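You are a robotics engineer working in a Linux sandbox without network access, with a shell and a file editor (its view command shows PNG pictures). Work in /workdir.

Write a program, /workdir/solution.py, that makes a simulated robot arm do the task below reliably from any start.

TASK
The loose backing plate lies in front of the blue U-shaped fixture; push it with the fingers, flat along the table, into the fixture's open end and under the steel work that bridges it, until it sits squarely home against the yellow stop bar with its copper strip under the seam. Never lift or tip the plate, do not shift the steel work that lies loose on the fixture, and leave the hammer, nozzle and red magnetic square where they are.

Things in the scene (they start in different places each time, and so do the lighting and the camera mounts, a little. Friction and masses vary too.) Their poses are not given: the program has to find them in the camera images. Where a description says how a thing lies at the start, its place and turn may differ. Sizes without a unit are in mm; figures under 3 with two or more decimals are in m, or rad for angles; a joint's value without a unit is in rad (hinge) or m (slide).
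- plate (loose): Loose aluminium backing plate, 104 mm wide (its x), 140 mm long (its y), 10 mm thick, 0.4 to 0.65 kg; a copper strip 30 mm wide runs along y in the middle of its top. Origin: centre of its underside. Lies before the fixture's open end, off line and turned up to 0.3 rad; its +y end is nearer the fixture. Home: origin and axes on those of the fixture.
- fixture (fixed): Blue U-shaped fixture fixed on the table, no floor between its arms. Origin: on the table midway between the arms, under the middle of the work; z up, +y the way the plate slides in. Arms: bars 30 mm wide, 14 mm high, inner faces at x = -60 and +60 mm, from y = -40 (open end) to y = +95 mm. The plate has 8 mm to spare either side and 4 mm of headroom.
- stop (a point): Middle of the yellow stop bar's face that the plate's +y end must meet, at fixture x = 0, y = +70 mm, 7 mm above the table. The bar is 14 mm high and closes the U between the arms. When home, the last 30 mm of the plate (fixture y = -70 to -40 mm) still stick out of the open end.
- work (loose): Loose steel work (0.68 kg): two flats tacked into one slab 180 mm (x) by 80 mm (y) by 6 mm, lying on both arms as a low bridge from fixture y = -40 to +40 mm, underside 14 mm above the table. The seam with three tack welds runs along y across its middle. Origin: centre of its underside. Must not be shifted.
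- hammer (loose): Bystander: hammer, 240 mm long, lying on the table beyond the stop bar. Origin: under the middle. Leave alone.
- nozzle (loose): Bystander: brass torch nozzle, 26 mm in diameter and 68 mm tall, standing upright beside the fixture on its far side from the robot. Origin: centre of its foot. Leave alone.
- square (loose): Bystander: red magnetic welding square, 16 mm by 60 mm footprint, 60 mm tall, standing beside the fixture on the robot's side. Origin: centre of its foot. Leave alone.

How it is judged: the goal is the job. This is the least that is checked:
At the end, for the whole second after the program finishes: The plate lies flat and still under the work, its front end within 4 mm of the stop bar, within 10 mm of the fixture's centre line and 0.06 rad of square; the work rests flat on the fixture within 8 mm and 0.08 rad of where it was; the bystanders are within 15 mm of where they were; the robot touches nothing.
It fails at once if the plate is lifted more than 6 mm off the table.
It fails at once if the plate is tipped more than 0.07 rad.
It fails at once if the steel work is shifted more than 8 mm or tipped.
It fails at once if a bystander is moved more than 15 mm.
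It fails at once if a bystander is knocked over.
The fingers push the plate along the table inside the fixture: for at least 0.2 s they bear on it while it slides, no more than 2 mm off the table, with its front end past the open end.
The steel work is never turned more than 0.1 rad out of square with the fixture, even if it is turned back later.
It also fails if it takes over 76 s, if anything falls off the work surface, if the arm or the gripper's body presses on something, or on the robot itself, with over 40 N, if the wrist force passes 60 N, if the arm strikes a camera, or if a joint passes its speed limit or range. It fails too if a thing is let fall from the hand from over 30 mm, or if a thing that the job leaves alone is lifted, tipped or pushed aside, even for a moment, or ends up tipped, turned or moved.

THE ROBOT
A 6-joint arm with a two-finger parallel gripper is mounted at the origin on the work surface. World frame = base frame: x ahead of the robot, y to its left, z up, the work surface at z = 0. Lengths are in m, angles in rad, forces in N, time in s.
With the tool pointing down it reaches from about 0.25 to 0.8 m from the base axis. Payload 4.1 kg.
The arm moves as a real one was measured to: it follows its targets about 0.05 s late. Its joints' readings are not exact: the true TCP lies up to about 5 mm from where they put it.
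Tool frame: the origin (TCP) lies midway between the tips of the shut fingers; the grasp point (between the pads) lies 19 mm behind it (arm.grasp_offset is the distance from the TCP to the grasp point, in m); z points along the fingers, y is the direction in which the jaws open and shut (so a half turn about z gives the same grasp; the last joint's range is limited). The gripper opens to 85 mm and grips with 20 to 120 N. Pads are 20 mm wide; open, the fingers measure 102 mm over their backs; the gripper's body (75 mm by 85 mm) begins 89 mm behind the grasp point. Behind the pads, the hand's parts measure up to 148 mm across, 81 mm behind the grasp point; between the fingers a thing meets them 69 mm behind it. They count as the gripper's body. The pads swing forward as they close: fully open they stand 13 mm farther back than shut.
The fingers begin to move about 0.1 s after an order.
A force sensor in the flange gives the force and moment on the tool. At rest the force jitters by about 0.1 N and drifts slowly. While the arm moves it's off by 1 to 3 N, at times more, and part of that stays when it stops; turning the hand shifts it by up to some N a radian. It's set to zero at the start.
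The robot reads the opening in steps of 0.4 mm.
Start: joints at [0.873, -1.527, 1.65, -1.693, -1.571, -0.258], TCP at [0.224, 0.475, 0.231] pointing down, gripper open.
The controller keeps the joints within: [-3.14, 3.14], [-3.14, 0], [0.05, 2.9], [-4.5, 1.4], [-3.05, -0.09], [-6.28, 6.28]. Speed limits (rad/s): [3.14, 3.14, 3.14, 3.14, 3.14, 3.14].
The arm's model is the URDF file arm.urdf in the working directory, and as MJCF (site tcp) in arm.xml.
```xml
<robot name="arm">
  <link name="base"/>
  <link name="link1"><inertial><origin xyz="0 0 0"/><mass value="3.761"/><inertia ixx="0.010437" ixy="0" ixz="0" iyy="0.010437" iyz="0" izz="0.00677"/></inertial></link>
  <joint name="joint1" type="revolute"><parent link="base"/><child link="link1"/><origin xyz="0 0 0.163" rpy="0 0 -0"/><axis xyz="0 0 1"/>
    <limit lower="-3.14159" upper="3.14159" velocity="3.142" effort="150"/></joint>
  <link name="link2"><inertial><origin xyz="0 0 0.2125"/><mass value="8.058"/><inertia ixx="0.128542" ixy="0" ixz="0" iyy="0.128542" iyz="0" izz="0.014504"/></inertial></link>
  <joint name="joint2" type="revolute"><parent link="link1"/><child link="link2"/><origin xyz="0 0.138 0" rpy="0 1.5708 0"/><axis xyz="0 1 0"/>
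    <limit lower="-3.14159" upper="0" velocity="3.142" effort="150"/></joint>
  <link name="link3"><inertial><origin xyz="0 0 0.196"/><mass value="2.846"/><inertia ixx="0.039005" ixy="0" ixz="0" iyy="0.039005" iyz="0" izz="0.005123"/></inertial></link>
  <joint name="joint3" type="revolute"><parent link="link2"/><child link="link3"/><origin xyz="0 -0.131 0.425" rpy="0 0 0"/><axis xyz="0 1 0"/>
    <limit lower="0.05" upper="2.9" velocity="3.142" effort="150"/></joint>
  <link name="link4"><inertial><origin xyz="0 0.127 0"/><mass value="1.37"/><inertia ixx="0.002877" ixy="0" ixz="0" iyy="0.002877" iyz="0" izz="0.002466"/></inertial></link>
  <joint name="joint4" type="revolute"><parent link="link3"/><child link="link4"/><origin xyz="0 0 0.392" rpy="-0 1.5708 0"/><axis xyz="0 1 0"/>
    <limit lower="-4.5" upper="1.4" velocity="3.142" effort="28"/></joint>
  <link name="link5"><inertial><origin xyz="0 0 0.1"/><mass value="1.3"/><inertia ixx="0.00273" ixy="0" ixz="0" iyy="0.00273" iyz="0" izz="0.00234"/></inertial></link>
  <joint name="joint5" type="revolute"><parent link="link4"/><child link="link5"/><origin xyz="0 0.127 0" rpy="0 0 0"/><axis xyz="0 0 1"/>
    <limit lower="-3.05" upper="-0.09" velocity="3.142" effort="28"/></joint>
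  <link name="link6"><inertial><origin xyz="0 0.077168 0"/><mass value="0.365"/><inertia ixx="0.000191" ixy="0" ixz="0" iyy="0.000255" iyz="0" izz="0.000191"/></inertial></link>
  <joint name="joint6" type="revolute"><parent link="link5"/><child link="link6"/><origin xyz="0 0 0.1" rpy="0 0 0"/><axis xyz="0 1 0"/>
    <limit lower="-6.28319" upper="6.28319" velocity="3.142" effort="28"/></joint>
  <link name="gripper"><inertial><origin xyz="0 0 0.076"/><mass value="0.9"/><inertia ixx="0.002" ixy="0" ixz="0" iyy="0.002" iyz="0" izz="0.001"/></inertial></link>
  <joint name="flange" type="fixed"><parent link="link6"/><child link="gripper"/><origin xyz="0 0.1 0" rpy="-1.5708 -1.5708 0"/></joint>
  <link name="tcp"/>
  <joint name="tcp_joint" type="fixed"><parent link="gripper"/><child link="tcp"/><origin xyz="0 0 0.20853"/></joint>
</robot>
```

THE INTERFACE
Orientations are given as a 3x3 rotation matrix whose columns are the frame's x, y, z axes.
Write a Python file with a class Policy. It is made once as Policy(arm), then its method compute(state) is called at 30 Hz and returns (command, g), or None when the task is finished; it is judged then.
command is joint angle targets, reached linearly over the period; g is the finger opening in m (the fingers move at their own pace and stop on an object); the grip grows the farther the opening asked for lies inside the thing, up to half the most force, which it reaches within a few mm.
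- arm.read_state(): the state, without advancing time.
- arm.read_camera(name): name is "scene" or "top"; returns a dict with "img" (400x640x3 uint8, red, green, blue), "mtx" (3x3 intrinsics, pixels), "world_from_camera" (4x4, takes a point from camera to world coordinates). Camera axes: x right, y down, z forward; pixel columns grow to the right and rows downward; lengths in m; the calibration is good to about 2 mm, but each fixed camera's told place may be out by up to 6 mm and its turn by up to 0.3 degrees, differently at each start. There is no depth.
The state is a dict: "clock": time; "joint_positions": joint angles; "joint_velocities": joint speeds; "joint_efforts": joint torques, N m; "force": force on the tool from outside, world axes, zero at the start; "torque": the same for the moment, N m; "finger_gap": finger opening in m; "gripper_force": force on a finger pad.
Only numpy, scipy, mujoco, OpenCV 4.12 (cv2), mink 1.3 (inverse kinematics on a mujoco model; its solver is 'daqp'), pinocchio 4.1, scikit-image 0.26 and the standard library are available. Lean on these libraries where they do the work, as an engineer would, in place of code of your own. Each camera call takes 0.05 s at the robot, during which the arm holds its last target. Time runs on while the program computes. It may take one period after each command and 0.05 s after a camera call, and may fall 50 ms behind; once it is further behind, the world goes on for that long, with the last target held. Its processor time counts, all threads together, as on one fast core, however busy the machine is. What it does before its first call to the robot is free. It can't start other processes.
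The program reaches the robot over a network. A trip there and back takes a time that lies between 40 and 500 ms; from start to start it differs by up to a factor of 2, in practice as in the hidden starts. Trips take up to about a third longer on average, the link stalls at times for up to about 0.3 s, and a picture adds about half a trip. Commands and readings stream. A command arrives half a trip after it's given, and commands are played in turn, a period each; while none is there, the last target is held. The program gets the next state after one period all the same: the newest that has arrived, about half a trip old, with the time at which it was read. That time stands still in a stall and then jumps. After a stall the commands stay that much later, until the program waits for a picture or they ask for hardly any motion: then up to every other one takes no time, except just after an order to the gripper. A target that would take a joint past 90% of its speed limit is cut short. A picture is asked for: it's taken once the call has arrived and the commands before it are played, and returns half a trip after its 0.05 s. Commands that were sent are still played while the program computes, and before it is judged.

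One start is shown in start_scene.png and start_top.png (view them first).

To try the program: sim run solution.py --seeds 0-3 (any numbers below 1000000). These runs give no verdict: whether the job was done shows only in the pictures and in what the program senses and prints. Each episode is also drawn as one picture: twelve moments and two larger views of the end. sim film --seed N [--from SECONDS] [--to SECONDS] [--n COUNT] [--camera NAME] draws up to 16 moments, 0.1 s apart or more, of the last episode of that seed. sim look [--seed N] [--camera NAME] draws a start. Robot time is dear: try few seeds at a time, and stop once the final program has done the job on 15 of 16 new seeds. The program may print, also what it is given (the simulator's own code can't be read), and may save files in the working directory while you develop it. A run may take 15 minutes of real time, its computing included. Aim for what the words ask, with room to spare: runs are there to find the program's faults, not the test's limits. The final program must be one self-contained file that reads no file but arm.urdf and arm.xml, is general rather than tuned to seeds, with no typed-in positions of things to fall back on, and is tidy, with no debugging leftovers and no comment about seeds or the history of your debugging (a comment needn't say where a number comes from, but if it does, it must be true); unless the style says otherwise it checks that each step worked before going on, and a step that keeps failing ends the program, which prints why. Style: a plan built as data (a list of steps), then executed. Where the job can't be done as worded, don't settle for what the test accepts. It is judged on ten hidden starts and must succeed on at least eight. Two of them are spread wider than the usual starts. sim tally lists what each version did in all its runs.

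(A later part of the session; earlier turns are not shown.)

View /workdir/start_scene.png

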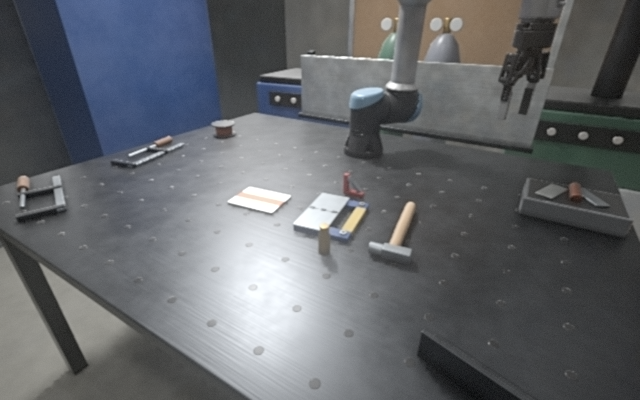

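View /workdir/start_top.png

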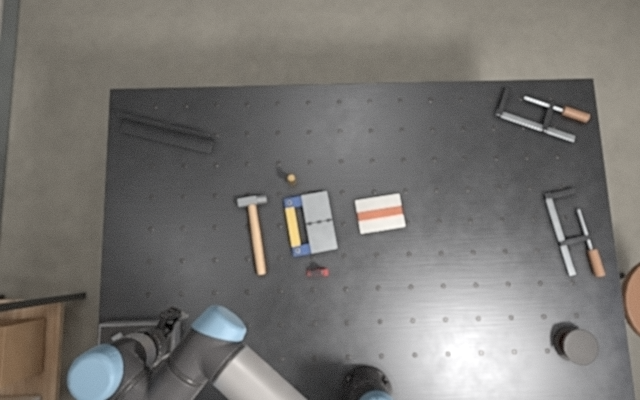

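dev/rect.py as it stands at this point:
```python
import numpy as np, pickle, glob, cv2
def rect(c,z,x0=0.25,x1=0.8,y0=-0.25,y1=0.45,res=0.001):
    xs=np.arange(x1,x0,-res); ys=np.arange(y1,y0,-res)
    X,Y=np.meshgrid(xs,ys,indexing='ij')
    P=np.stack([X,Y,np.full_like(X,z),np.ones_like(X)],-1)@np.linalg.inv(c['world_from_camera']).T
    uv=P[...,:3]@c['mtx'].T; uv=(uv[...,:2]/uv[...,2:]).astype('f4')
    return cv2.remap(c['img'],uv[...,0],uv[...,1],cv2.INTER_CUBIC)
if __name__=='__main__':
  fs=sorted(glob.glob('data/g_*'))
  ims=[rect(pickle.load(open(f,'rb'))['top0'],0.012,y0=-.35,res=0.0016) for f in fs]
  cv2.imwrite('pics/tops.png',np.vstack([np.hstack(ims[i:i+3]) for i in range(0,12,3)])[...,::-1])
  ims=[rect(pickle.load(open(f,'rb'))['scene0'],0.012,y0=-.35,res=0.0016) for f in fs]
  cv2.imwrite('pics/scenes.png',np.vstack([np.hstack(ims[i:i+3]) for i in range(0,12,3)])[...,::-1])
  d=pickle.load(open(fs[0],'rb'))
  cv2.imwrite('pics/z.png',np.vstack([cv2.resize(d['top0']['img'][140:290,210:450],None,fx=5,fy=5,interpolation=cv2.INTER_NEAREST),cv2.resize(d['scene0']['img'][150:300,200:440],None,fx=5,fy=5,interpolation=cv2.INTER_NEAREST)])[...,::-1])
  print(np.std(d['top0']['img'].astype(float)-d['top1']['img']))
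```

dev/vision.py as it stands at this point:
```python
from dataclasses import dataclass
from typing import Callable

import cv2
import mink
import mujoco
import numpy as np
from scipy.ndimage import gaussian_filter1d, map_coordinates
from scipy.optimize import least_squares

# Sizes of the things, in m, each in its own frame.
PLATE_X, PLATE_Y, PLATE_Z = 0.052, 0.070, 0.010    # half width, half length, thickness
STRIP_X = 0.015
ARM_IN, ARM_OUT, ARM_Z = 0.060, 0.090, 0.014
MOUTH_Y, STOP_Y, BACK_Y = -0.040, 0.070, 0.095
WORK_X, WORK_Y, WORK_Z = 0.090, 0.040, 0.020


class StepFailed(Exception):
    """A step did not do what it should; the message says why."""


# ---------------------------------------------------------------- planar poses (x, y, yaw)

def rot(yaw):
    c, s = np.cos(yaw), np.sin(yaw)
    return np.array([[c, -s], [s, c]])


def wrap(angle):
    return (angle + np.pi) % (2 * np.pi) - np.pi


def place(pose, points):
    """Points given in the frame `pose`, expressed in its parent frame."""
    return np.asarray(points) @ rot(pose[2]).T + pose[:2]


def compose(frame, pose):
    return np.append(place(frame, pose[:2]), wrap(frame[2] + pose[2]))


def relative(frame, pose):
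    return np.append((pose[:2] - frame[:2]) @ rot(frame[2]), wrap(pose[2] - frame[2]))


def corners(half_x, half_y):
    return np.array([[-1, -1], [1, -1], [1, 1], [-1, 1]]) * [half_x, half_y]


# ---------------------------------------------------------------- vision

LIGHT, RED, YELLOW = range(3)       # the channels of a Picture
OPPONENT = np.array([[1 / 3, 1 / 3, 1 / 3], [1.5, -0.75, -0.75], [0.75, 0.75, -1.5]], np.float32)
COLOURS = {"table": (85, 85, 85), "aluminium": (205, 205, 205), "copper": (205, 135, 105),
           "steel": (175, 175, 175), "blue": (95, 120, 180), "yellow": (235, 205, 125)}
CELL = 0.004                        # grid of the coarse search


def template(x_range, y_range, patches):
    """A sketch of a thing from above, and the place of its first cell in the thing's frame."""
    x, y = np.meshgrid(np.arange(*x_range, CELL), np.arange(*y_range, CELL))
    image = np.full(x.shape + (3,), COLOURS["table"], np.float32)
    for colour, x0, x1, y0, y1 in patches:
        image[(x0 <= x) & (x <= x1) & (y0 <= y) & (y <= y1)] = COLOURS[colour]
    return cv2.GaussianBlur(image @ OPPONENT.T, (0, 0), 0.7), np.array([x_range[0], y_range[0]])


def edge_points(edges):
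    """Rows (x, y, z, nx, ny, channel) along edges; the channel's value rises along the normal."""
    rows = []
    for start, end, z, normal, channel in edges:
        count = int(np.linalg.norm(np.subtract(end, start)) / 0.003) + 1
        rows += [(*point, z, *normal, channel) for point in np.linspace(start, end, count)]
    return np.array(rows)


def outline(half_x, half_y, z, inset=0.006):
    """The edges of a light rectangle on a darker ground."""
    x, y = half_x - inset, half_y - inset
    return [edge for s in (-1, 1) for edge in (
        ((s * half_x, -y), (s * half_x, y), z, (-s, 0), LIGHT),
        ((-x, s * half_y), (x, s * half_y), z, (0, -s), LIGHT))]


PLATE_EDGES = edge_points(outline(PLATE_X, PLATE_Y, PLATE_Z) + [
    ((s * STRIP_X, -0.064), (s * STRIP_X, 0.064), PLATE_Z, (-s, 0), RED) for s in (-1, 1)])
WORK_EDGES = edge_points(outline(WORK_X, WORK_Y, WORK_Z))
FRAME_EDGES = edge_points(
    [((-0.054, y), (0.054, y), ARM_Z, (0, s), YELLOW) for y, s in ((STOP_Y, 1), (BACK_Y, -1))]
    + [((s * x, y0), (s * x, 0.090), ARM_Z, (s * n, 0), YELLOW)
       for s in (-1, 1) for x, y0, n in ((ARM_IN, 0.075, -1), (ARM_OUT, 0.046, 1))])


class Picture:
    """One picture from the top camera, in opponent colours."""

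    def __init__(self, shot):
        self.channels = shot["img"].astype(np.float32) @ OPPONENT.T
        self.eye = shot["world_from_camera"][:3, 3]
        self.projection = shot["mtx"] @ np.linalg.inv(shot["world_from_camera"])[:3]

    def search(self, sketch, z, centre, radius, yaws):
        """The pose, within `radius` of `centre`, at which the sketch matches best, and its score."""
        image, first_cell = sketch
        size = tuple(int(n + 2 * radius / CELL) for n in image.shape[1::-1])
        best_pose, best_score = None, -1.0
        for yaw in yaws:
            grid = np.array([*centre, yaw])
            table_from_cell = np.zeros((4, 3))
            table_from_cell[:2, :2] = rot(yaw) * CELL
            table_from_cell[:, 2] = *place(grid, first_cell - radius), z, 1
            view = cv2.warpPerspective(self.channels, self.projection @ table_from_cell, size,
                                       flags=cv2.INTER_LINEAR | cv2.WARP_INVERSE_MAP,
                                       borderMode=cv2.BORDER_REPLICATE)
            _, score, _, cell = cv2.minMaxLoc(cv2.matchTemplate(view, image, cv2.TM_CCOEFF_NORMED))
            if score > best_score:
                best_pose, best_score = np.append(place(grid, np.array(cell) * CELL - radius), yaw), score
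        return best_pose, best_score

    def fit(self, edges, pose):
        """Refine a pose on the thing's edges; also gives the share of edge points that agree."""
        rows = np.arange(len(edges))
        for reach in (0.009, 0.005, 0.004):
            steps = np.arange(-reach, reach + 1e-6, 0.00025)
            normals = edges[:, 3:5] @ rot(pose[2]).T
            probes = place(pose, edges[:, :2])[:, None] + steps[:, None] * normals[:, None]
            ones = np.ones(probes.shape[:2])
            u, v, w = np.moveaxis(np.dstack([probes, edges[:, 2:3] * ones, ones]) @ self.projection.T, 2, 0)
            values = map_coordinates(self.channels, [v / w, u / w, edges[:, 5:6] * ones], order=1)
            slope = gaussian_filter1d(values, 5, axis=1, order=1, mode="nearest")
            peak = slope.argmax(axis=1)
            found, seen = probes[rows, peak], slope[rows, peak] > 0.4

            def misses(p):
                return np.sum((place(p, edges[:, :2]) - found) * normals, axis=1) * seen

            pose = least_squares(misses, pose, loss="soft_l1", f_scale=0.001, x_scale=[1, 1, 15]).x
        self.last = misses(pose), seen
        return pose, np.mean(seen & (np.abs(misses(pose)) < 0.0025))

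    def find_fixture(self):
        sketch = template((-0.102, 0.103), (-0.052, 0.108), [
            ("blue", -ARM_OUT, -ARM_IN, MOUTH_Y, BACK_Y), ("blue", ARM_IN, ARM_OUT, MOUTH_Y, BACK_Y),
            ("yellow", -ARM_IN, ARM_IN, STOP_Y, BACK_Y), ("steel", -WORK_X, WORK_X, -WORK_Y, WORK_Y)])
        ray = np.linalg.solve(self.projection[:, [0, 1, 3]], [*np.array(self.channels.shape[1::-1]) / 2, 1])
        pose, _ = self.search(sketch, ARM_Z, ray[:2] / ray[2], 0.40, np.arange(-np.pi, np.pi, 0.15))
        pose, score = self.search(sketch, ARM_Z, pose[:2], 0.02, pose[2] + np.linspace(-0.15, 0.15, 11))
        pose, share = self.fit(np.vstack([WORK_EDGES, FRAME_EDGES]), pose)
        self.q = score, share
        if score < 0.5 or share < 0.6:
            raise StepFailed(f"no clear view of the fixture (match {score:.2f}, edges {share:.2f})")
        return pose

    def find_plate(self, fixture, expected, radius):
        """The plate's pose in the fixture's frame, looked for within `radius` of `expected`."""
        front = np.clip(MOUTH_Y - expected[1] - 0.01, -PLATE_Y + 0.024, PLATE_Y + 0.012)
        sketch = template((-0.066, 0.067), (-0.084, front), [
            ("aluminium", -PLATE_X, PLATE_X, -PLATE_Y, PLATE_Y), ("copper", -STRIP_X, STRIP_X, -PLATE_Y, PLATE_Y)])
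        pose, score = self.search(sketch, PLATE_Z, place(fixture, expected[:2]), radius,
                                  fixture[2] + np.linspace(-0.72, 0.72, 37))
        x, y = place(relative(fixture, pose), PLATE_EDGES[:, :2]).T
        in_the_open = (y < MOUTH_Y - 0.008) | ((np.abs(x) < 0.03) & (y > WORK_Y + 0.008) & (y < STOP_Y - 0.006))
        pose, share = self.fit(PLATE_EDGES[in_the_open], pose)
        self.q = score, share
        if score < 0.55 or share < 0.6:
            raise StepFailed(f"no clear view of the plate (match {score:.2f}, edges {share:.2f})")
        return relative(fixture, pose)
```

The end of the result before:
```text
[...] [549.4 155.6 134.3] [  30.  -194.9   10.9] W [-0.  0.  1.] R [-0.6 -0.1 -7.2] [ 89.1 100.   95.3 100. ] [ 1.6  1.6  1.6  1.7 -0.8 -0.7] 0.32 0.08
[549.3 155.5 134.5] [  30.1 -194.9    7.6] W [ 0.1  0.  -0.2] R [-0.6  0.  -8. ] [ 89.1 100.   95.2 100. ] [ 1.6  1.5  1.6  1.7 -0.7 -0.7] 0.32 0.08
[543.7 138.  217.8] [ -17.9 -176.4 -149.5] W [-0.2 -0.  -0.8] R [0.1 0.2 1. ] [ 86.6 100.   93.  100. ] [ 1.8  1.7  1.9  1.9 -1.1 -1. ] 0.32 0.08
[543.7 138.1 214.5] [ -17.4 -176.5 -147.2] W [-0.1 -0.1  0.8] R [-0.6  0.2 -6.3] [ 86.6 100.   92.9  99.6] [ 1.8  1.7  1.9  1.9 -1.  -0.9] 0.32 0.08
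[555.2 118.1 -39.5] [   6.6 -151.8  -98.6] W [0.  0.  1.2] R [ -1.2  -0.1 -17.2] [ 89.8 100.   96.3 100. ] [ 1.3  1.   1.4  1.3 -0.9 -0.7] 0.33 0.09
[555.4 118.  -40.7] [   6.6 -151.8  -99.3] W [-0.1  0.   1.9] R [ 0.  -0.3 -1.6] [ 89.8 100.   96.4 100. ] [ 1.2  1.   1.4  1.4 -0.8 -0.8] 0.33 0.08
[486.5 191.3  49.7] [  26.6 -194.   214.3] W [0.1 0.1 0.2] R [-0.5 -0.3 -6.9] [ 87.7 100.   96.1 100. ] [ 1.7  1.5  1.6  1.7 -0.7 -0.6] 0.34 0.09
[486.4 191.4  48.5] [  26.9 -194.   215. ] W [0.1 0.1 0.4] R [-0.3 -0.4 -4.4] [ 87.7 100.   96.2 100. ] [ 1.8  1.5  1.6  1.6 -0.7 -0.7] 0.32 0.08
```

```bash
cd /workdir; python3 - <<'E'
s=open('dev/vision.py').read()
s=s.replace('''            def misses(p):
                return np.sum((place(p, edges[:, :2]) - found) * normals, axis=1) * seen

            pose = least_squares(misses, pose, loss="soft_l1", f_scale=0.001, x_scale=[1, 1, 15]).x
        self.last = misses(pose), seen
        return pose, np.mean(seen & (np.abs(misses(pose)) < 0.0025))
''','''            def misses(p):
                """p holds the pose, then for each channel how far blur has moved its edges."""
                across = np.sum((place(p[:3], edges[:, :2]) - found) * normals, axis=1)
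                return np.append((across - p[3:][edges[:, 5].astype(int)]) * seen, p[3:])

            result = least_squares(misses, np.append(pose, np.zeros(3)), loss="soft_l1",
                                   f_scale=0.001, x_scale=[1, 1, 15, 1, 1, 1])
            pose = result.x[:3]
        return pose, np.mean(seen & (np.abs(result.fun[rows]) < 0.002))
''').replace("        self.q = score, share\n","")
s=s.replace('''

class StepFailed''','''
# The hand pushes with both fingers, held apart, so that an edge turns square to the push.
OPENING = 0.070
PAD_HALF_WIDTH = 0.010
FINGER_OUT = OPENING / 2 + 0.0085   # from the TCP to the back of a finger
TIP_CLEARANCE = 0.003               # fingertips above the table while they push
TRAVEL_Z = 0.100                    # above every bystander
STANDOFF = 0.025                    # more than camera and arm can disagree
SQUARING_TRAVEL = 0.28              # m of side push allowed per rad that the plate is to turn
PERIOD = 1 / 30


class StepFailed''')
head='''"""Push the backing plate along the table into the fixture, under the steel work.

The top camera measures the plate against the fixture. Two fingers push on its long sides until
it is square and on the centre line, then on its rear end until the wrist feels the stop bar.
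After each push the plate's edge shows where the fingers really were, which corrects the offset
between camera and arm; the table's height is found by touch.
"""
'''
s=head+s+'''

# ---------------------------------------------------------------- motion

class Hand:
    """Moves the downward-pointing hand. Poses are (x, y, z, yaw); motions yield joint targets."""

    def __init__(self, state):
        self.model = mujoco.MjModel.from_xml_path("arm.xml")
        self.data = mujoco.MjData(self.model)
        self.configuration = mink.Configuration(self.model)
        self.limits = [mink.ConfigurationLimit(self.model)]
        self.task = mink.FrameTask("tcp", "site", position_cost=1.0, orientation_cost=0.3)
        self.state = state
        self.joints = np.array(state["joint_positions"])
        self.pose = self.measured()
        self.start_yaw = self.pose[3]

    def measured(self):
        self.data.qpos[:] = self.state["joint_positions"]
        mujoco.mj_kinematics(self.model, self.data)
        tcp = self.data.site("tcp")
        return np.append(tcp.xpos, np.arctan2(tcp.xmat[3], tcp.xmat[0]))

    def yaw_along(self, heading):
        """Of the two hand yaws that push along `heading`, the one nearer to the start's."""
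        return self.start_yaw + wrap(2 * (heading - self.start_yaw)) / 2

    def solve(self, pose):
        """Joint angles for a pose, or None if it is out of reach."""
        down = mink.SO3.from_z_radians(pose[3]) @ mink.SO3.from_x_radians(np.pi)
        self.task.set_target(mink.SE3.from_rotation_and_translation(down, pose[:3]))
        self.configuration.update(self.joints)
        for _ in range(30):
            velocity = mink.solve_ik(self.configuration, [self.task], 1.0, "daqp", 1e-6, limits=self.limits)
            self.configuration.integrate_inplace(velocity / max(1.0, np.abs(velocity).max() / 0.4), 1.0)
            if np.linalg.norm(self.task.compute_error(self.configuration)) < 2e-5:
                return self.configuration.q
        return None

    def aim(self, pose):
        joints = self.solve(pose)
        if joints is None:
            raise StepFailed(f"the hand cannot reach {np.round(pose, 3)}")
        self.pose, self.joints = pose, joints
        return joints

    def move(self, goal, speed=0.30):
        """A smooth straight move through free space, at `speed` on average."""
        start, change = self.pose, np.asarray(goal) - self.pose
        distance = np.linalg.norm(change[:3])
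        duration = max(distance / speed, 1.6 * np.sqrt(distance), abs(change[3]) / 1.0, 0.2)
        for t in np.linspace(0, 1, int(duration / PERIOD) + 2)[1:]:
            yield self.aim(start + change * t ** 3 * (10 - 15 * t + 6 * t * t))

    def rise(self):
        if self.pose[2] < TRAVEL_Z:
            yield from self.move([*self.pose[:2], TRAVEL_Z, self.pose[3]])

    def travel(self, xy, yaw):
        yield from self.rise()
        yield from self.move([*xy, TRAVEL_Z, yaw])

    def settle(self):
        """Hold until the readings show the arm at rest on its target."""
        for tick in range(60):
            yield self.joints
            there = np.abs(self.state["joint_positions"] - self.joints).max() < 0.002
            if tick >= 3 and there and np.abs(self.state["joint_velocities"]).max() < 0.015:
                return

    def feel(self, goal, speed, force_limit):
        """A straight move that ends early when resisted; returns whether it was.

        The target never runs far ahead of the readings, so a stalled link stalls the move too.
        """
        yield from self.settle()
        start, origin, bias = self.pose, self.measured()[:3], self.state["force"]
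        length = np.linalg.norm(goal - start[:3])
        direction = (goal - start[:3]) / max(length, 1e-9)
        sent, pace, lead, waited = 0.0, 0.0, 0.0005 + 0.3 * speed, 0.0
        while waited < 0.3 or (sent < length and waited < 3.0):
            if (bias - self.state["force"]) @ direction > force_limit:
                return True
            reached = (self.measured()[:3] - origin) @ direction
            pace = min(speed, pace + 0.15 * PERIOD, np.sqrt(0.2 * (length - sent)) + 0.001)
            step = max(0.0, min(pace * PERIOD, length - sent, reached + lead - sent))
            sent, waited = min(sent + step, length), 0.0 if step > 1e-5 else waited + PERIOD
            yield self.aim(start + np.append(direction * sent, 0))
        return sent < length

    def clearance(self, joints, eye, points):
        """The least distance from the arm's links to the lines of sight from `eye` to `points`."""
        self.data.qpos[:] = joints
        mujoco.mj_kinematics(self.model, self.data)
        chain = np.vstack([self.data.xpos[1:], self.data.site("tcp").xpos])
        elbow = chain[1] + 0.425 * self.data.body("link2").xmat[2::3]
        chain = np.insert(chain, 2, elbow, axis=0)
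        links = np.linspace(chain[:-1], chain[1:], 8).reshape(-1, 1, 3) - eye
        rays = (points - eye) / np.linalg.norm(points - eye, axis=1, keepdims=True)
        return np.linalg.norm(np.cross(links, rays), axis=2).min()


# ---------------------------------------------------------------- the job

@dataclass
class Step:
    name: str
    action: Callable    # a generator of joint targets
    fault: Callable     # what is still wrong, or None once the step's goal holds
    tries: int


class Policy:
    """Plate poses and push paths are kept in the fixture's frame, as the camera sees it."""

    def __init__(self, arm):
        cv2.setNumThreads(1)
        self.arm = arm
        self.hand = Hand(arm.read_state())
        self.eye = self.fixture = self.work = self.plate = self.push_z = None
        self.offset = np.zeros(2)       # the arm's coordinates less the camera's
        self.work_shift = np.zeros(3)
        self.stop_felt = False
        plan = [
            Step("find the fixture and the plate", self.survey, self.unseen, 3),
            Step("feel for the table", self.touch_table, self.table_unknown, 2),
            Step("line the plate up", self.push_sideways, self.off_line, 6),
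            Step("push the plate into the fixture", self.push_in, self.not_inside, 2),
            Step("push the plate home", self.push_home, self.not_home, 3),
        ]
        self.targets = self.execute(plan)

    def compute(self, state):
        self.hand.state = state
        joints = next(self.targets, None)
        return None if joints is None else (joints, OPENING)

    def execute(self, plan):
        for step in plan:
            fault = step.fault()
            for _ in range(step.tries):
                if fault is None:
                    break
                try:
                    yield from step.action()
                    fault = step.fault()
                except StepFailed as error:
                    fault = str(error)
                print(f"{self.hand.state['clock']:5.1f} s  {step.name}: {fault or 'done'}")
            if fault is not None:
                print(f"Giving up: could not {step.name}: {fault}")
                break
        else:
            print(f"The plate is home: {self.describe()}")
        yield from self.hand.rise()
        yield from self.hand.settle()

    # Checks

    def describe(self):
        x, y, yaw = self.plate
        return f"x {x * 1000:+.1f} mm, y {y * 1000:+.1f} mm, turned {yaw:+.3f} rad"

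    def unseen(self):
        return "nothing seen yet" if self.plate is None else None

    def table_unknown(self):
        return "the table was not felt" if self.push_z is None else None

    def off_line(self):
        rear, front = place(self.plate, [[0, -PLATE_Y], [0, PLATE_Y]])[:, 0]
        if abs(rear) > 0.0025 or abs(front) > 0.0035:
            return f"the plate is off line ({self.describe()})"
        return None

    def not_inside(self):
        if self.plate[1] + PLATE_Y < MOUTH_Y + 0.015:
            return f"the plate is not between the arms ({self.describe()})"
        return None

    def not_home(self):
        if np.linalg.norm(self.work_shift[:2]) > 0.004 or abs(self.work_shift[2]) > 0.04:
            return "the steel work has shifted"
        if not self.stop_felt or np.any(np.abs(self.plate) > [0.008, 0.003, 0.04]):
            return f"the plate is not square against the stop bar ({self.describe()})"
        return None

    # Actions

    def survey(self):
        yield from self.hand.settle()
        picture = Picture(self.arm.read_camera("top"))
        self.eye = picture.eye
        self.fixture = picture.find_fixture()
        self.work, _ = picture.fit(WORK_EDGES, self.fixture)
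        self.plate = picture.find_plate(self.fixture, np.array([0, MOUTH_Y - 2 * PLATE_Y, 0]), 0.14)

    def touch_table(self):
        """Lower the fingers onto the free table behind the plate."""
        hand = self.hand
        spot = self.for_arm(place(self.plate, [0, -PLATE_Y - 2 * STANDOFF]))
        yield from hand.travel(spot, hand.yaw_along(self.fixture[2]))
        yield from hand.move([*spot, 0.007, hand.pose[3]], speed=0.10)
        if (yield from hand.feel(np.append(spot, -0.022), 0.004, 4.0)):
            self.push_z = hand.measured()[2] + TIP_CLEARANCE
        yield from hand.rise()

    def push_sideways(self):
        """Push a long side towards the centre line, and past it if the plate needs longer to turn."""
        sign = -1.0 if self.plate[0] > 0 else 1.0
        heading = np.array([sign, 0.0])
        middle = place(self.plate, [-sign * PLATE_X, 0])
        touch = middle - heading * FINGER_OUT * abs(np.tan(self.plate[2]))
        to_centre = -PLATE_X - sign * touch[0]
        overshoot = (SQUARING_TRAVEL * abs(self.plate[2]) - to_centre) / 2
        length = to_centre + (overshoot + 0.004 if overshoot > 0.002 else 0.0)
        # Slant the push backwards if the plate's front end would come close to the arms.
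        slant = np.clip(middle[1] + PLATE_Y - (MOUTH_Y - 0.012), 0, 0.25 * length)
        yield from self.approach(touch, heading)
        end = touch + heading * length - [0, slant]
        yield from self.push(end, heading, 0.04)
        yield from self.leave_and_look(heading, np.array([end[0] + sign * PLATE_X, end[1], 0]))

    def push_in(self):
        """Push the rear end until the front is under the work."""
        heading = np.array([0.0, 1.0])
        yield from self.approach(place(self.plate, [0, -PLATE_Y]), heading)
        yield from self.push(np.array([0, -2 * PLATE_Y + 0.010]), heading, 0.03)
        yield from self.leave_and_look(heading, np.array([0, self.face(heading)[1] + PLATE_Y, 0]))

    def push_home(self):
        """Push the rear end on, the last of the way slowly, until the stop bar is felt."""
        heading = np.array([0.0, 1.0])
        rear = place(self.plate, [0, -PLATE_Y])
        yield from self.approach(rear, heading)
        yield from self.push(np.array([0, -PLATE_Y - 0.006]), heading, 0.03)
        self.stop_felt = yield from self.push(np.array([0, -PLATE_Y + 0.008]), heading, 0.004)
        picture = yield from self.leave_and_look(heading, np.zeros(3))
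        work, share = picture.fit(WORK_EDGES, self.work)
        self.work_shift = relative(self.work, work)

    # Parts of the actions

    def for_arm(self, point):
        return place(self.fixture, point + self.offset)

    def face(self, heading):
        """Where the middle of the fingers' pushing faces is believed to be."""
        tcp = (self.hand.measured()[:2] - self.fixture[:2]) @ rot(self.fixture[2])
        return tcp - self.offset + heading * PAD_HALF_WIDTH

    def approach(self, point, heading):
        """Set the fingers down a little short of `point`, facing along `heading`."""
        hand = self.hand
        spot = self.for_arm(point - heading * (PAD_HALF_WIDTH + STANDOFF))
        yield from hand.travel(spot, hand.yaw_along(self.fixture[2] + np.arctan2(heading[1], heading[0])))
        yield from hand.move([*spot, self.push_z + PLATE_Z + 0.002, hand.pose[3]], speed=0.15)
        if (yield from hand.feel(np.append(spot, self.push_z), 0.02, 8.0)):
            yield from hand.rise()
            raise StepFailed("the fingers came down on something")

    def push(self, point, heading, speed):
        """Bring the pushing faces to `point`; returns whether something stopped them."""
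        goal = np.append(self.for_arm(point - heading * PAD_HALF_WIDTH), self.push_z)
        return (yield from self.hand.feel(goal, speed, 12.0))

    def leave_and_look(self, heading, expected):
        """Back off, measure the plate, and correct the offset by where the fingers left its edge."""
        hand = self.hand
        face = self.face(heading)
        yield from hand.move([*self.for_arm(face - heading * (PAD_HALF_WIDTH + 0.008)), *hand.pose[2:]])
        yield from hand.travel(self.lookout(expected), hand.pose[3])
        yield from hand.settle()
        picture = Picture(self.arm.read_camera("top"))
        self.plate = picture.find_plate(self.fixture, expected, 0.06)
        fingers = face + np.outer([-FINGER_OUT, FINGER_OUT], heading[::-1])
        depths = (fingers - self.plate[:2]) @ rot(self.plate[2]) @ heading
        self.offset += heading * (depths.max() + np.abs(heading) @ [PLATE_X, PLATE_Y])
        return picture

    def lookout(self, plate):
        """The nearest place behind the plate from which the arm hides neither it nor the work."""
        outlines = np.vstack([place(plate, corners(PLATE_X, PLATE_Y)), corners(WORK_X, WORK_Y)])
        points = np.column_stack([place(self.fixture, outlines), np.zeros(len(outlines))])
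        for distance in (0.18, 0.22, 0.26, 0.30):
            for bearing in (0.0, 0.5, -0.5):
                spot = self.for_arm(plate[:2] + rot(bearing) @ [0, -distance])
                joints = self.hand.solve(np.array([*spot, TRAVEL_Z, self.hand.pose[3]]))
                if joints is not None and self.hand.clearance(joints, self.eye, points) > 0.085:
                    return spot
        raise StepFailed("the arm cannot get out of the camera's way")
'''
open('solution.py','w').write(s)
E
cat > dev/wrap.py <<'E'

import pickle
_P=Policy
class _Arm:
    def __init__(s,a): s.a=a; s.shots=[]
    def read_state(s): return s.a.read_state()
    def read_camera(s,n):
        r=s.a.read_camera(n); s.shots.append(r); return r
class Policy(_P):
    def __init__(s,arm):
        super().__init__(_Arm(arm)); s.log=[]; s.n=0; s.last=None
    def compute(s,st):
        r=super().compute(st)
        s.log.append([st['clock'],*s.hand.pose,*s.hand.measured(),*st['force'],st['finger_gap']])
        if len(s.arm.shots)!=s.n and s.plate is not None:
            s.n=len(s.arm.shots); print('   dev',s.describe(),'offset',np.round(s.offset*1e3,1),'z',s.push_z,'work',np.round(s.work_shift*1e3,1))
        if r is None:
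            key='%.5f'%s.arm.shots[0]['world_from_camera'][0,3]; print(key, s.fixture)
            pickle.dump(dict(log=np.array(s.log),shots=s.arm.shots,fixture=s.fixture),open('data/r_%s.pkl'%key,'wb'))
        return r
E
cat solution.py dev/wrap.py > dev/try.py; time sim run dev/try.py --seeds 0; python3 -c "import matplotlib"
```

```text
seed 0: ran (42.28 s, 0.36 s of it while the program computed)
  peaks (forces smoothed over 0.04 s; joint_speed as a share of its limit): {'wrist_N': 13.13, 'joint_speed': 0.54}
  printed:
      0.1 s  find the fixture and the plate: done
       dev x +15.6 mm, y -153.8 mm, turned -0.299 rad offset [0. 0.] z None work [0. 0. 0.]
      8.1 s  feel for the table: done
     15.0 s  line the plate up: the plate is off line (x -28.5 mm, y -166.1 mm, turned -0.076 rad)
       dev x -28.5 mm, y -166.1 mm, turned -0.076 rad offset [-7.1  0. ] z -0.003548938300565632 work [0. 0. 0.]
     21.4 s  line the plate up: done
       dev x -0.3 mm, y -162.6 mm, turned -0.007 rad offset [-6.6  0. ] z -0.003548938300565632 work [0. 0. 0.]
     31.6 s  push the plate into the fixture: done
       dev x +1.2 mm, y -62.1 mm, turned -0.011 rad offset [-6.6  2.5] z -0.003548938300565632 work [0. 0. 0.]
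     40.6 s  push the plate home: done
    The plate is home: x +1.7 mm, y -1.4 mm, turned -0.008 rad
       dev x +1.7 mm, y -1.4 mm, turned -0.008 rad offset [-6.6  3.1] z -0.003548938300565632 work [-0.2 -0.8  0.7]
    0.38651 [ 0.62925964  0.14310102 -0.09586701]
seed 0 drawn, picture: /workdir/pics/film_13_0.png
1 run

real	0m35.687s
user	0m0.035s
sys	0m0.013s
Traceback (most recent call last):
  File "<string>", line 1, in <module>
    import matplotlib
ModuleNotFoundError: No module named 'matplotlib'
```

View /workdir/pics/film_13_0.png

```bash
cd /workdir; cat > dev/show.py <<'E'
import sys,pickle,numpy as np,cv2
sys.path.insert(0,'dev'); from rect import rect
rows=[];pl=[]
for k in sys.argv[1:]:
    d=pickle.load(open('data/r_%s.pkl'%k,'rb')); F=d['fixture']; L=d['log']
    ims=[rect(s,0.012,F[0]-.17,F[0]+.17,F[1]-.33,F[1]+.12,0.0012) for s in d['shots']]
    ims=[cv2.resize(i,(375,283)) for i in ims]; ims=(ims+[ims[0]*0]*6)[:6]; rows.append(np.hstack(ims))
    im=np.full((283,2250,3),255,'u1')
    for v in range(-10,21,5): cv2.line(im,(0,190-9*v),(2250,190-9*v),(200,200,200))
    for t in range(0,76,5): cv2.line(im,(t*40,0),(t*40,283),(200,200,200))
    for c,col in ((9,(255,0,0)),(10,(0,160,0)),(11,(0,0,255))):
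        cv2.polylines(im,[np.c_[L[:,0]*40,190-9*L[:,c]*(-1 if c==10 else 1)].astype('i4')],False,col)
    cv2.polylines(im,[np.c_[L[:,0]*40,190-1000*L[:,7]].astype('i4')],False,(0,0,0))
    rows.append(im)
cv2.imwrite('pics/show.png',np.vstack(rows)[...,::-1])
E
python3 dev/show.py 0.38651; python3 - <<'E'
import pickle,numpy as np
np.set_printoptions(precision=2,suppress=True,linewidth=200,threshold=100000)
L=pickle.load(open('data/r_0.38651.pkl','rb'))['log']; L[:,1:9]*=1e3
print(L[(L[:,0]>6.9)&(L[:,0]<7.8)]); print(L[(L[:,0]>37.2)&(L[:,0]<39)])
E
```

View /workdir/pics/show.png

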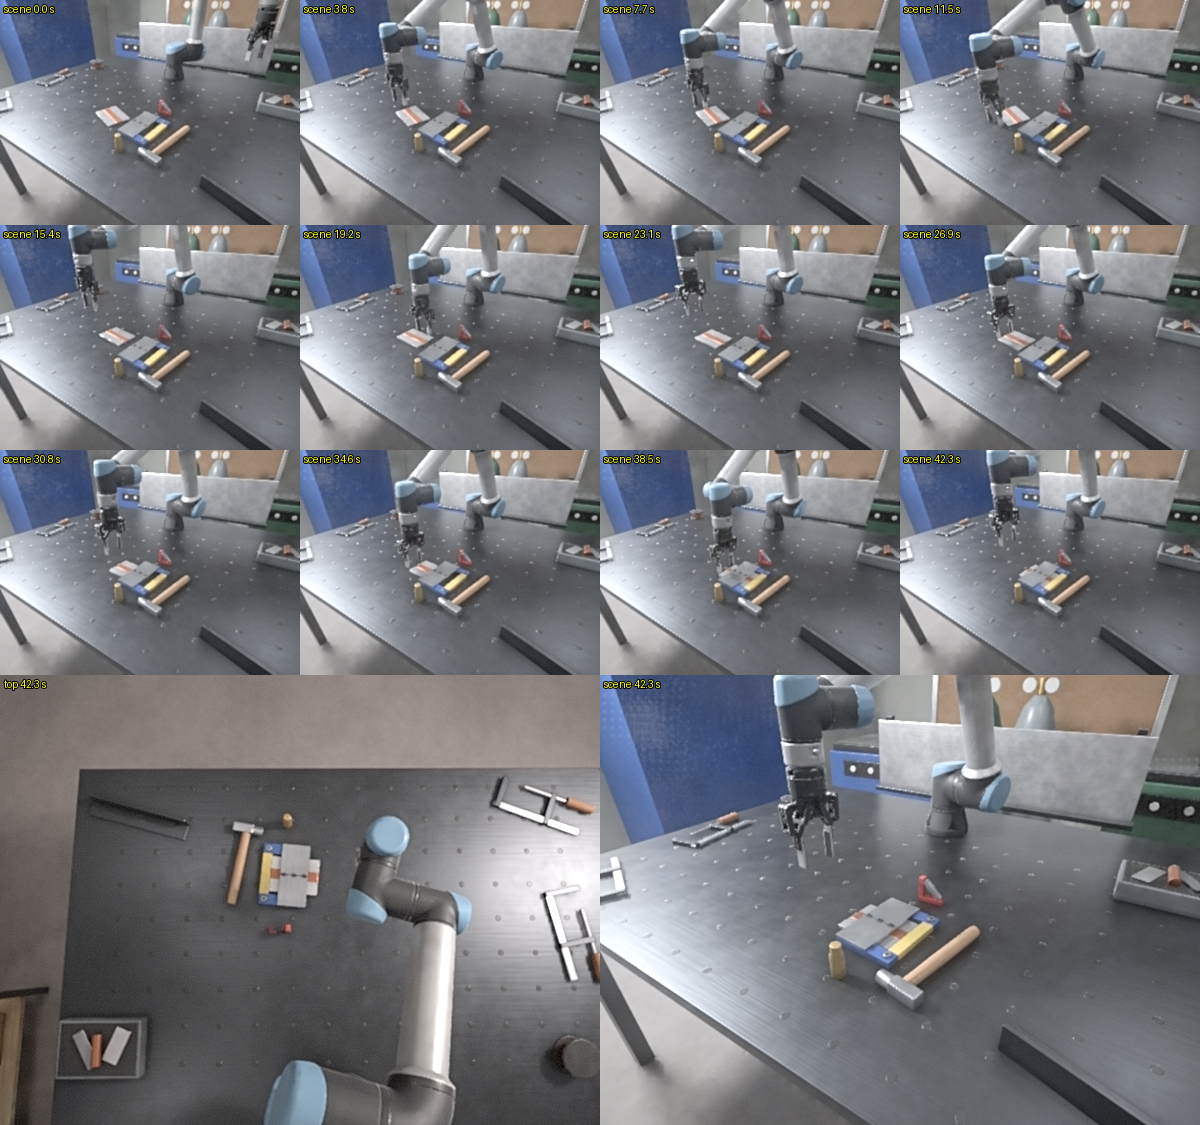

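```text
[[   6.92  583.88 -122.2    -4.6   -95.87  583.88 -122.2    -3.99  -95.86    6.45   -6.27   -0.07    0.07]
 [   6.95  583.88 -122.2    -4.73  -95.87  583.88 -122.2    -4.09  -95.86    6.4    -6.51    0.3     0.07]
 [   6.99  583.88 -122.2    -4.87  -95.87  583.88 -122.2    -4.26  -95.86    6.79   -6.5     0.11    0.07]
 [   7.03  583.88 -122.2    -5.    -95.87  583.88 -122.2    -4.39  -95.86    6.63   -6.71   -0.28    0.07]
 [   7.06  583.88 -122.2    -5.13  -95.87  583.88 -122.2    -4.53  -95.86    6.52   -6.66   -0.07    0.07]
 [   7.09  583.88 -122.2    -5.27  -95.87  583.88 -122.2    -4.66  -95.86    6.17   -6.44   -0.12    0.07]
 [   7.12  583.88 -122.2    -5.4   -95.87  583.88 -122.2    -4.76  -95.86    6.46   -6.61    0.05    0.07]
 [   7.16  583.88 -122.2    -5.53  -95.87  583.88 -122.2    -4.92  -95.86    6.54   -6.41    0.34    0.07]
 [   7.19  583.88 -122.2    -5.67  -95.87  583.88 -122.21   -5.05  -95.88    6.68   -6.53    0.27    0.07]
 [   7.22  583.88 -122.2    -5.8   -95.87  583.88 -122.2    -5.19  -95.86    6.52   -6.49    0.08    0.07]
 [   7.26  583.88 -122.2    -5.93  -95.87  583.88 -122.2    -5.32  -95.86    6.46   -6.6    -0.07    0.07]
 [   7.29  583.88 -122.2    -6.07  -95.87  583.88 -122.2    -5.45  -95.86    6.46   -6.35   -0.27    0.07]
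 [   7.33  583.88 -122.2    -6.2   -95.87  583.88 -122.2    -5.59  -95.86    6.92   -6.63    0.03    0.07]
 [   7.36  583.88 -122.2    -6.33  -95.87  583.88 -122.2    -5.72  -95.88    6.81   -6.87   -0.18    0.07]
 [   7.39  583.88 -122.2    -6.47  -95.87  583.88 -122.2    -5.85  -95.86    6.66   -6.79    0.14    0.07]
 [   7.42  583.88 -122.2    -6.6   -95.87  583.88 -122.2    -5.96  -95.86    6.44   -6.78   -0.29    0.07]
 [   7.46  583.88 -122.2    -6.73  -95.87  583.88 -122.2    -6.12  -95.86    6.6    -6.82    0.01    0.07]
 [   7.49  583.88 -122.2    -6.87  -95.87  583.88 -122.2    -6.25  -95.86    6.84   -6.79   -0.03    0.07]
 [   7.52  583.88 -122.2    -7.    -95.87  583.88 -122.2    -6.35  -95.86    7.01   -6.89   -0.13    0.07]
 [   7.56  583.88 -122.2    -7.13  -95.87  583.88 -122.21   -6.51  -95.86    6.13   -6.6     3.08    0.07]
 [   7.59  583.88 -122.2    -6.9   -95.87  583.9  -122.25   -6.55  -95.9     4.4    -5.58    5.51    0.07]
 [   7.62  583.88 -122.2    -5.41  -95.87  583.91 -122.25   -6.58  -95.9     3.03   -5.1     7.75    0.07]
 [   7.66  583.88 -122.2    -1.91  -95.87  583.91 -122.26   -6.6   -95.89    1.92   -4.58   10.4     0.07]
 [   7.69  583.88 -122.2     3.96  -95.87  583.92 -122.26   -6.6   -95.88    1.53   -4.33   11.68    0.07]
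 [   7.72  583.88 -122.2    12.15  -95.87  583.88 -122.23   -6.5   -95.88    4.9    -5.96    3.02    0.07]
 [   7.76  583.88 -122.2    22.35  -95.87  583.76 -122.15   -5.93  -95.88    7.26   -6.46   -1.8     0.07]
 [   7.79  583.88 -122.2    34.01  -95.87  583.5  -122.05   -3.93  -95.9     7.06   -6.35   -2.81    0.07]]
[[  37.23  614.72   60.57   -3.55 1474.93  614.75   60.47   -3.51 1474.89   -3.24   -0.61    0.37    0.07]
 [  37.26  614.72   60.57   -3.55 1474.93  614.75   60.48   -3.51 1474.89   -2.99   -0.71    0.55    0.07]
 [  37.3   614.72   60.57   -3.55 1474.93  614.75   60.47   -3.51 1474.88   -3.01   -0.96    0.24    0.07]
 [  37.33  614.72   60.57   -3.55 1474.93  614.75   60.47   -3.51 1474.88   -3.28   -0.74    0.23    0.07]
 [  37.36  614.72   60.57   -3.55 1474.93  614.75   60.47   -3.51 1474.88   -2.99   -0.75    0.11    0.07]
 [  37.4   614.73   60.7    -3.55 1474.93  614.75   60.47   -3.51 1474.88   -3.01   -0.72    0.26    0.07]
 [  37.43  614.74   60.83   -3.55 1474.93  614.75   60.47   -3.51 1474.88   -3.06   -0.82    0.48    0.07]
 [  37.47  614.75   60.97   -3.55 1474.93  614.75   60.47   -3.51 1474.88   -3.04   -0.4     0.34    0.07]
 [  37.49  614.77   61.1    -3.55 1474.93  614.75   60.47   -3.51 1474.88   -3.26   -1.08    0.12    0.07]
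 [  37.53  614.78   61.23   -3.55 1474.93  614.75   60.51   -3.51 1474.84   -3.22   -1.38    0.4     0.07]
 [  37.56  614.79   61.36   -3.55 1474.93  614.76   60.57   -3.5  1474.82   -3.17   -1.12    0.29    0.07]
 [  37.59  614.8    61.5    -3.55 1474.93  614.77   60.69   -3.5  1474.8    -3.     -1.46    0.31    0.07]
 [  37.62  614.82   61.63   -3.55 1474.93  614.79   60.83   -3.5  1474.82   -3.37   -1.72    0.08    0.07]
 [  37.67  614.83   61.76   -3.55 1474.93  614.81   60.99   -3.5  1474.82   -3.19   -1.42    0.32    0.07]
 [  37.7   614.84   61.89   -3.55 1474.93  614.82   61.14   -3.5  1474.82   -3.39   -1.56    0.13    0.07]
 [  37.73  614.86   62.03   -3.55 1474.93  614.83   61.27   -3.51 1474.82   -3.48   -1.35    0.47    0.07]
 [  37.77  614.87   62.16   -3.55 1474.93  614.84   61.4    -3.51 1474.83   -3.68   -1.72    0.27    0.07]
 [  37.8   614.88   62.29   -3.55 1474.93  614.86   61.53   -3.5  1474.82   -3.4    -1.24    0.27    0.07]
 [  37.83  614.89   62.43   -3.55 1474.93  614.87   61.67   -3.5  1474.83   -3.21   -1.22    0.49    0.07]
 [  37.86  614.91   62.56   -3.55 1474.93  614.88   61.76   -3.5  1474.82   -3.61   -1.44    0.46    0.07]
 [  37.9   614.92   62.69   -3.55 1474.93  614.9    61.93   -3.5  1474.83   -3.58   -1.47    0.79    0.07]
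 [  37.93  614.93   62.82   -3.55 1474.93  614.91   62.06   -3.5  1474.82   -3.48   -1.38    0.36    0.07]
 [  37.97  614.95   62.96   -3.55 1474.93  614.92   62.2    -3.5  1474.82   -3.55   -1.32    0.2     0.07]
 [  37.99  614.96   63.09   -3.55 1474.93  614.93   62.3    -3.5  1474.82   -3.21   -1.13    0.27    0.07]
 [  38.03  614.97   63.22   -3.55 1474.93  614.95   62.46   -3.5  1474.82   -3.35   -0.99    0.15    0.07]
 [  38.07  614.98   63.35   -3.55 1474.93  614.96   62.59   -3.5  1474.82   -3.56   -0.96    0.24    0.07]
 [  38.1   615.     63.49   -3.55 1474.93  614.97   62.73   -3.5  1474.82   -3.26   -1.33    0.85    0.07]
 [  38.12  615.01   63.62   -3.55 1474.93  614.99   62.83   -3.5  1474.83   -3.38   -1.76    0.54    0.07]
 [  38.17  615.02   63.75   -3.55 1474.93  615.     62.99   -3.5  1474.83   -3.23   -1.51    0.3     0.07]
 [  38.2   615.03   63.89   -3.55 1474.93  615.01   63.12   -3.51 1474.82   -3.08   -1.65    0.7     0.07]
 [  38.23  615.05   64.02   -3.55 1474.93  615.02   63.26   -3.5  1474.83   -3.09   -1.73    0.43    0.07]
 [  38.27  615.06   64.15   -3.55 1474.93  615.04   63.39   -3.5  1474.82   -2.81   -1.58    0.14    0.07]
 [  38.3   615.07   64.28   -3.55 1474.93  615.05   63.52   -3.51 1474.82   -2.74   -1.33   -0.      0.07]
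 [  38.33  615.09   64.42   -3.55 1474.93  615.06   63.62   -3.51 1474.82   -2.63   -1.27    0.45    0.07]
 [  38.37  615.1    64.55   -3.55 1474.93  615.08   63.78   -3.5  1474.82   -2.56   -1.65    0.55    0.07]
 [  38.4   615.11   64.68   -3.55 1474.93  615.09   63.92   -3.5  1474.83   -3.04   -1.65    0.6     0.07]
 [  38.42  615.12   64.81   -3.55 1474.93  615.1    64.02   -3.51 1474.82   -2.76   -1.28    0.68    0.07]
 [  38.47  615.14   64.95   -3.55 1474.93  615.11   64.18   -3.5  1474.82   -2.82   -1.41    0.4     0.07]
 [  38.5   615.15   65.08   -3.55 1474.93  615.13   64.32   -3.5  1474.83   -2.81   -1.39    0.4     0.07]
 [  38.53  615.16   65.21   -3.55 1474.93  615.14   64.45   -3.5  1474.82   -2.93   -1.12    0.56    0.07]
 [  38.57  615.17   65.35   -3.55 1474.93  615.16   64.59   -3.5  1474.83   -2.78   -1.15    0.55    0.07]
 [  38.6   615.19   65.48   -3.55 1474.93  615.17   64.72   -3.5  1474.82   -3.16   -1.15    0.17    0.07]
 [  38.63  615.2    65.61   -3.55 1474.93  615.18   64.83   -3.5  1474.82   -3.25   -1.99    0.14    0.07]
 [  38.67  615.21   65.74   -3.55 1474.93  615.2    64.87   -3.49 1474.78   -3.3    -2.95    0.14    0.07]
 [  38.7   615.23   65.88   -3.55 1474.93  615.21   64.91   -3.5  1474.74   -3.08   -3.71    0.1     0.07]
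 [  38.73  615.24   66.01   -3.55 1474.93  615.23   64.94   -3.49 1474.7    -3.26   -4.19    0.25    0.07]
 [  38.77  615.25   66.14   -3.55 1474.93  615.24   64.97   -3.49 1474.65   -3.03   -5.24    0.22    0.07]
 [  38.8   615.26   66.27   -3.55 1474.93  615.26   65.01   -3.49 1474.6    -3.14   -5.82    0.2     0.07]
 [  38.83  615.28   66.41   -3.55 1474.93  615.28   65.05   -3.49 1474.56   -3.22   -6.68    0.22    0.07]
 [  38.87  615.29   66.54   -3.55 1474.93  615.29   65.08   -3.48 1474.5    -3.23   -7.24    0.19    0.07]
 [  38.9   615.3    66.67   -3.55 1474.93  615.31   65.11   -3.48 1474.47   -3.07   -8.17    0.22    0.07]
 [  38.93  615.32   66.81   -3.55 1474.93  615.33   65.14   -3.48 1474.41   -3.26   -8.69   -0.28    0.07]
 [  38.97  615.33   66.94   -3.55 1474.93  615.35   65.18   -3.47 1474.36   -3.14   -9.29   -0.1     0.07]]
```

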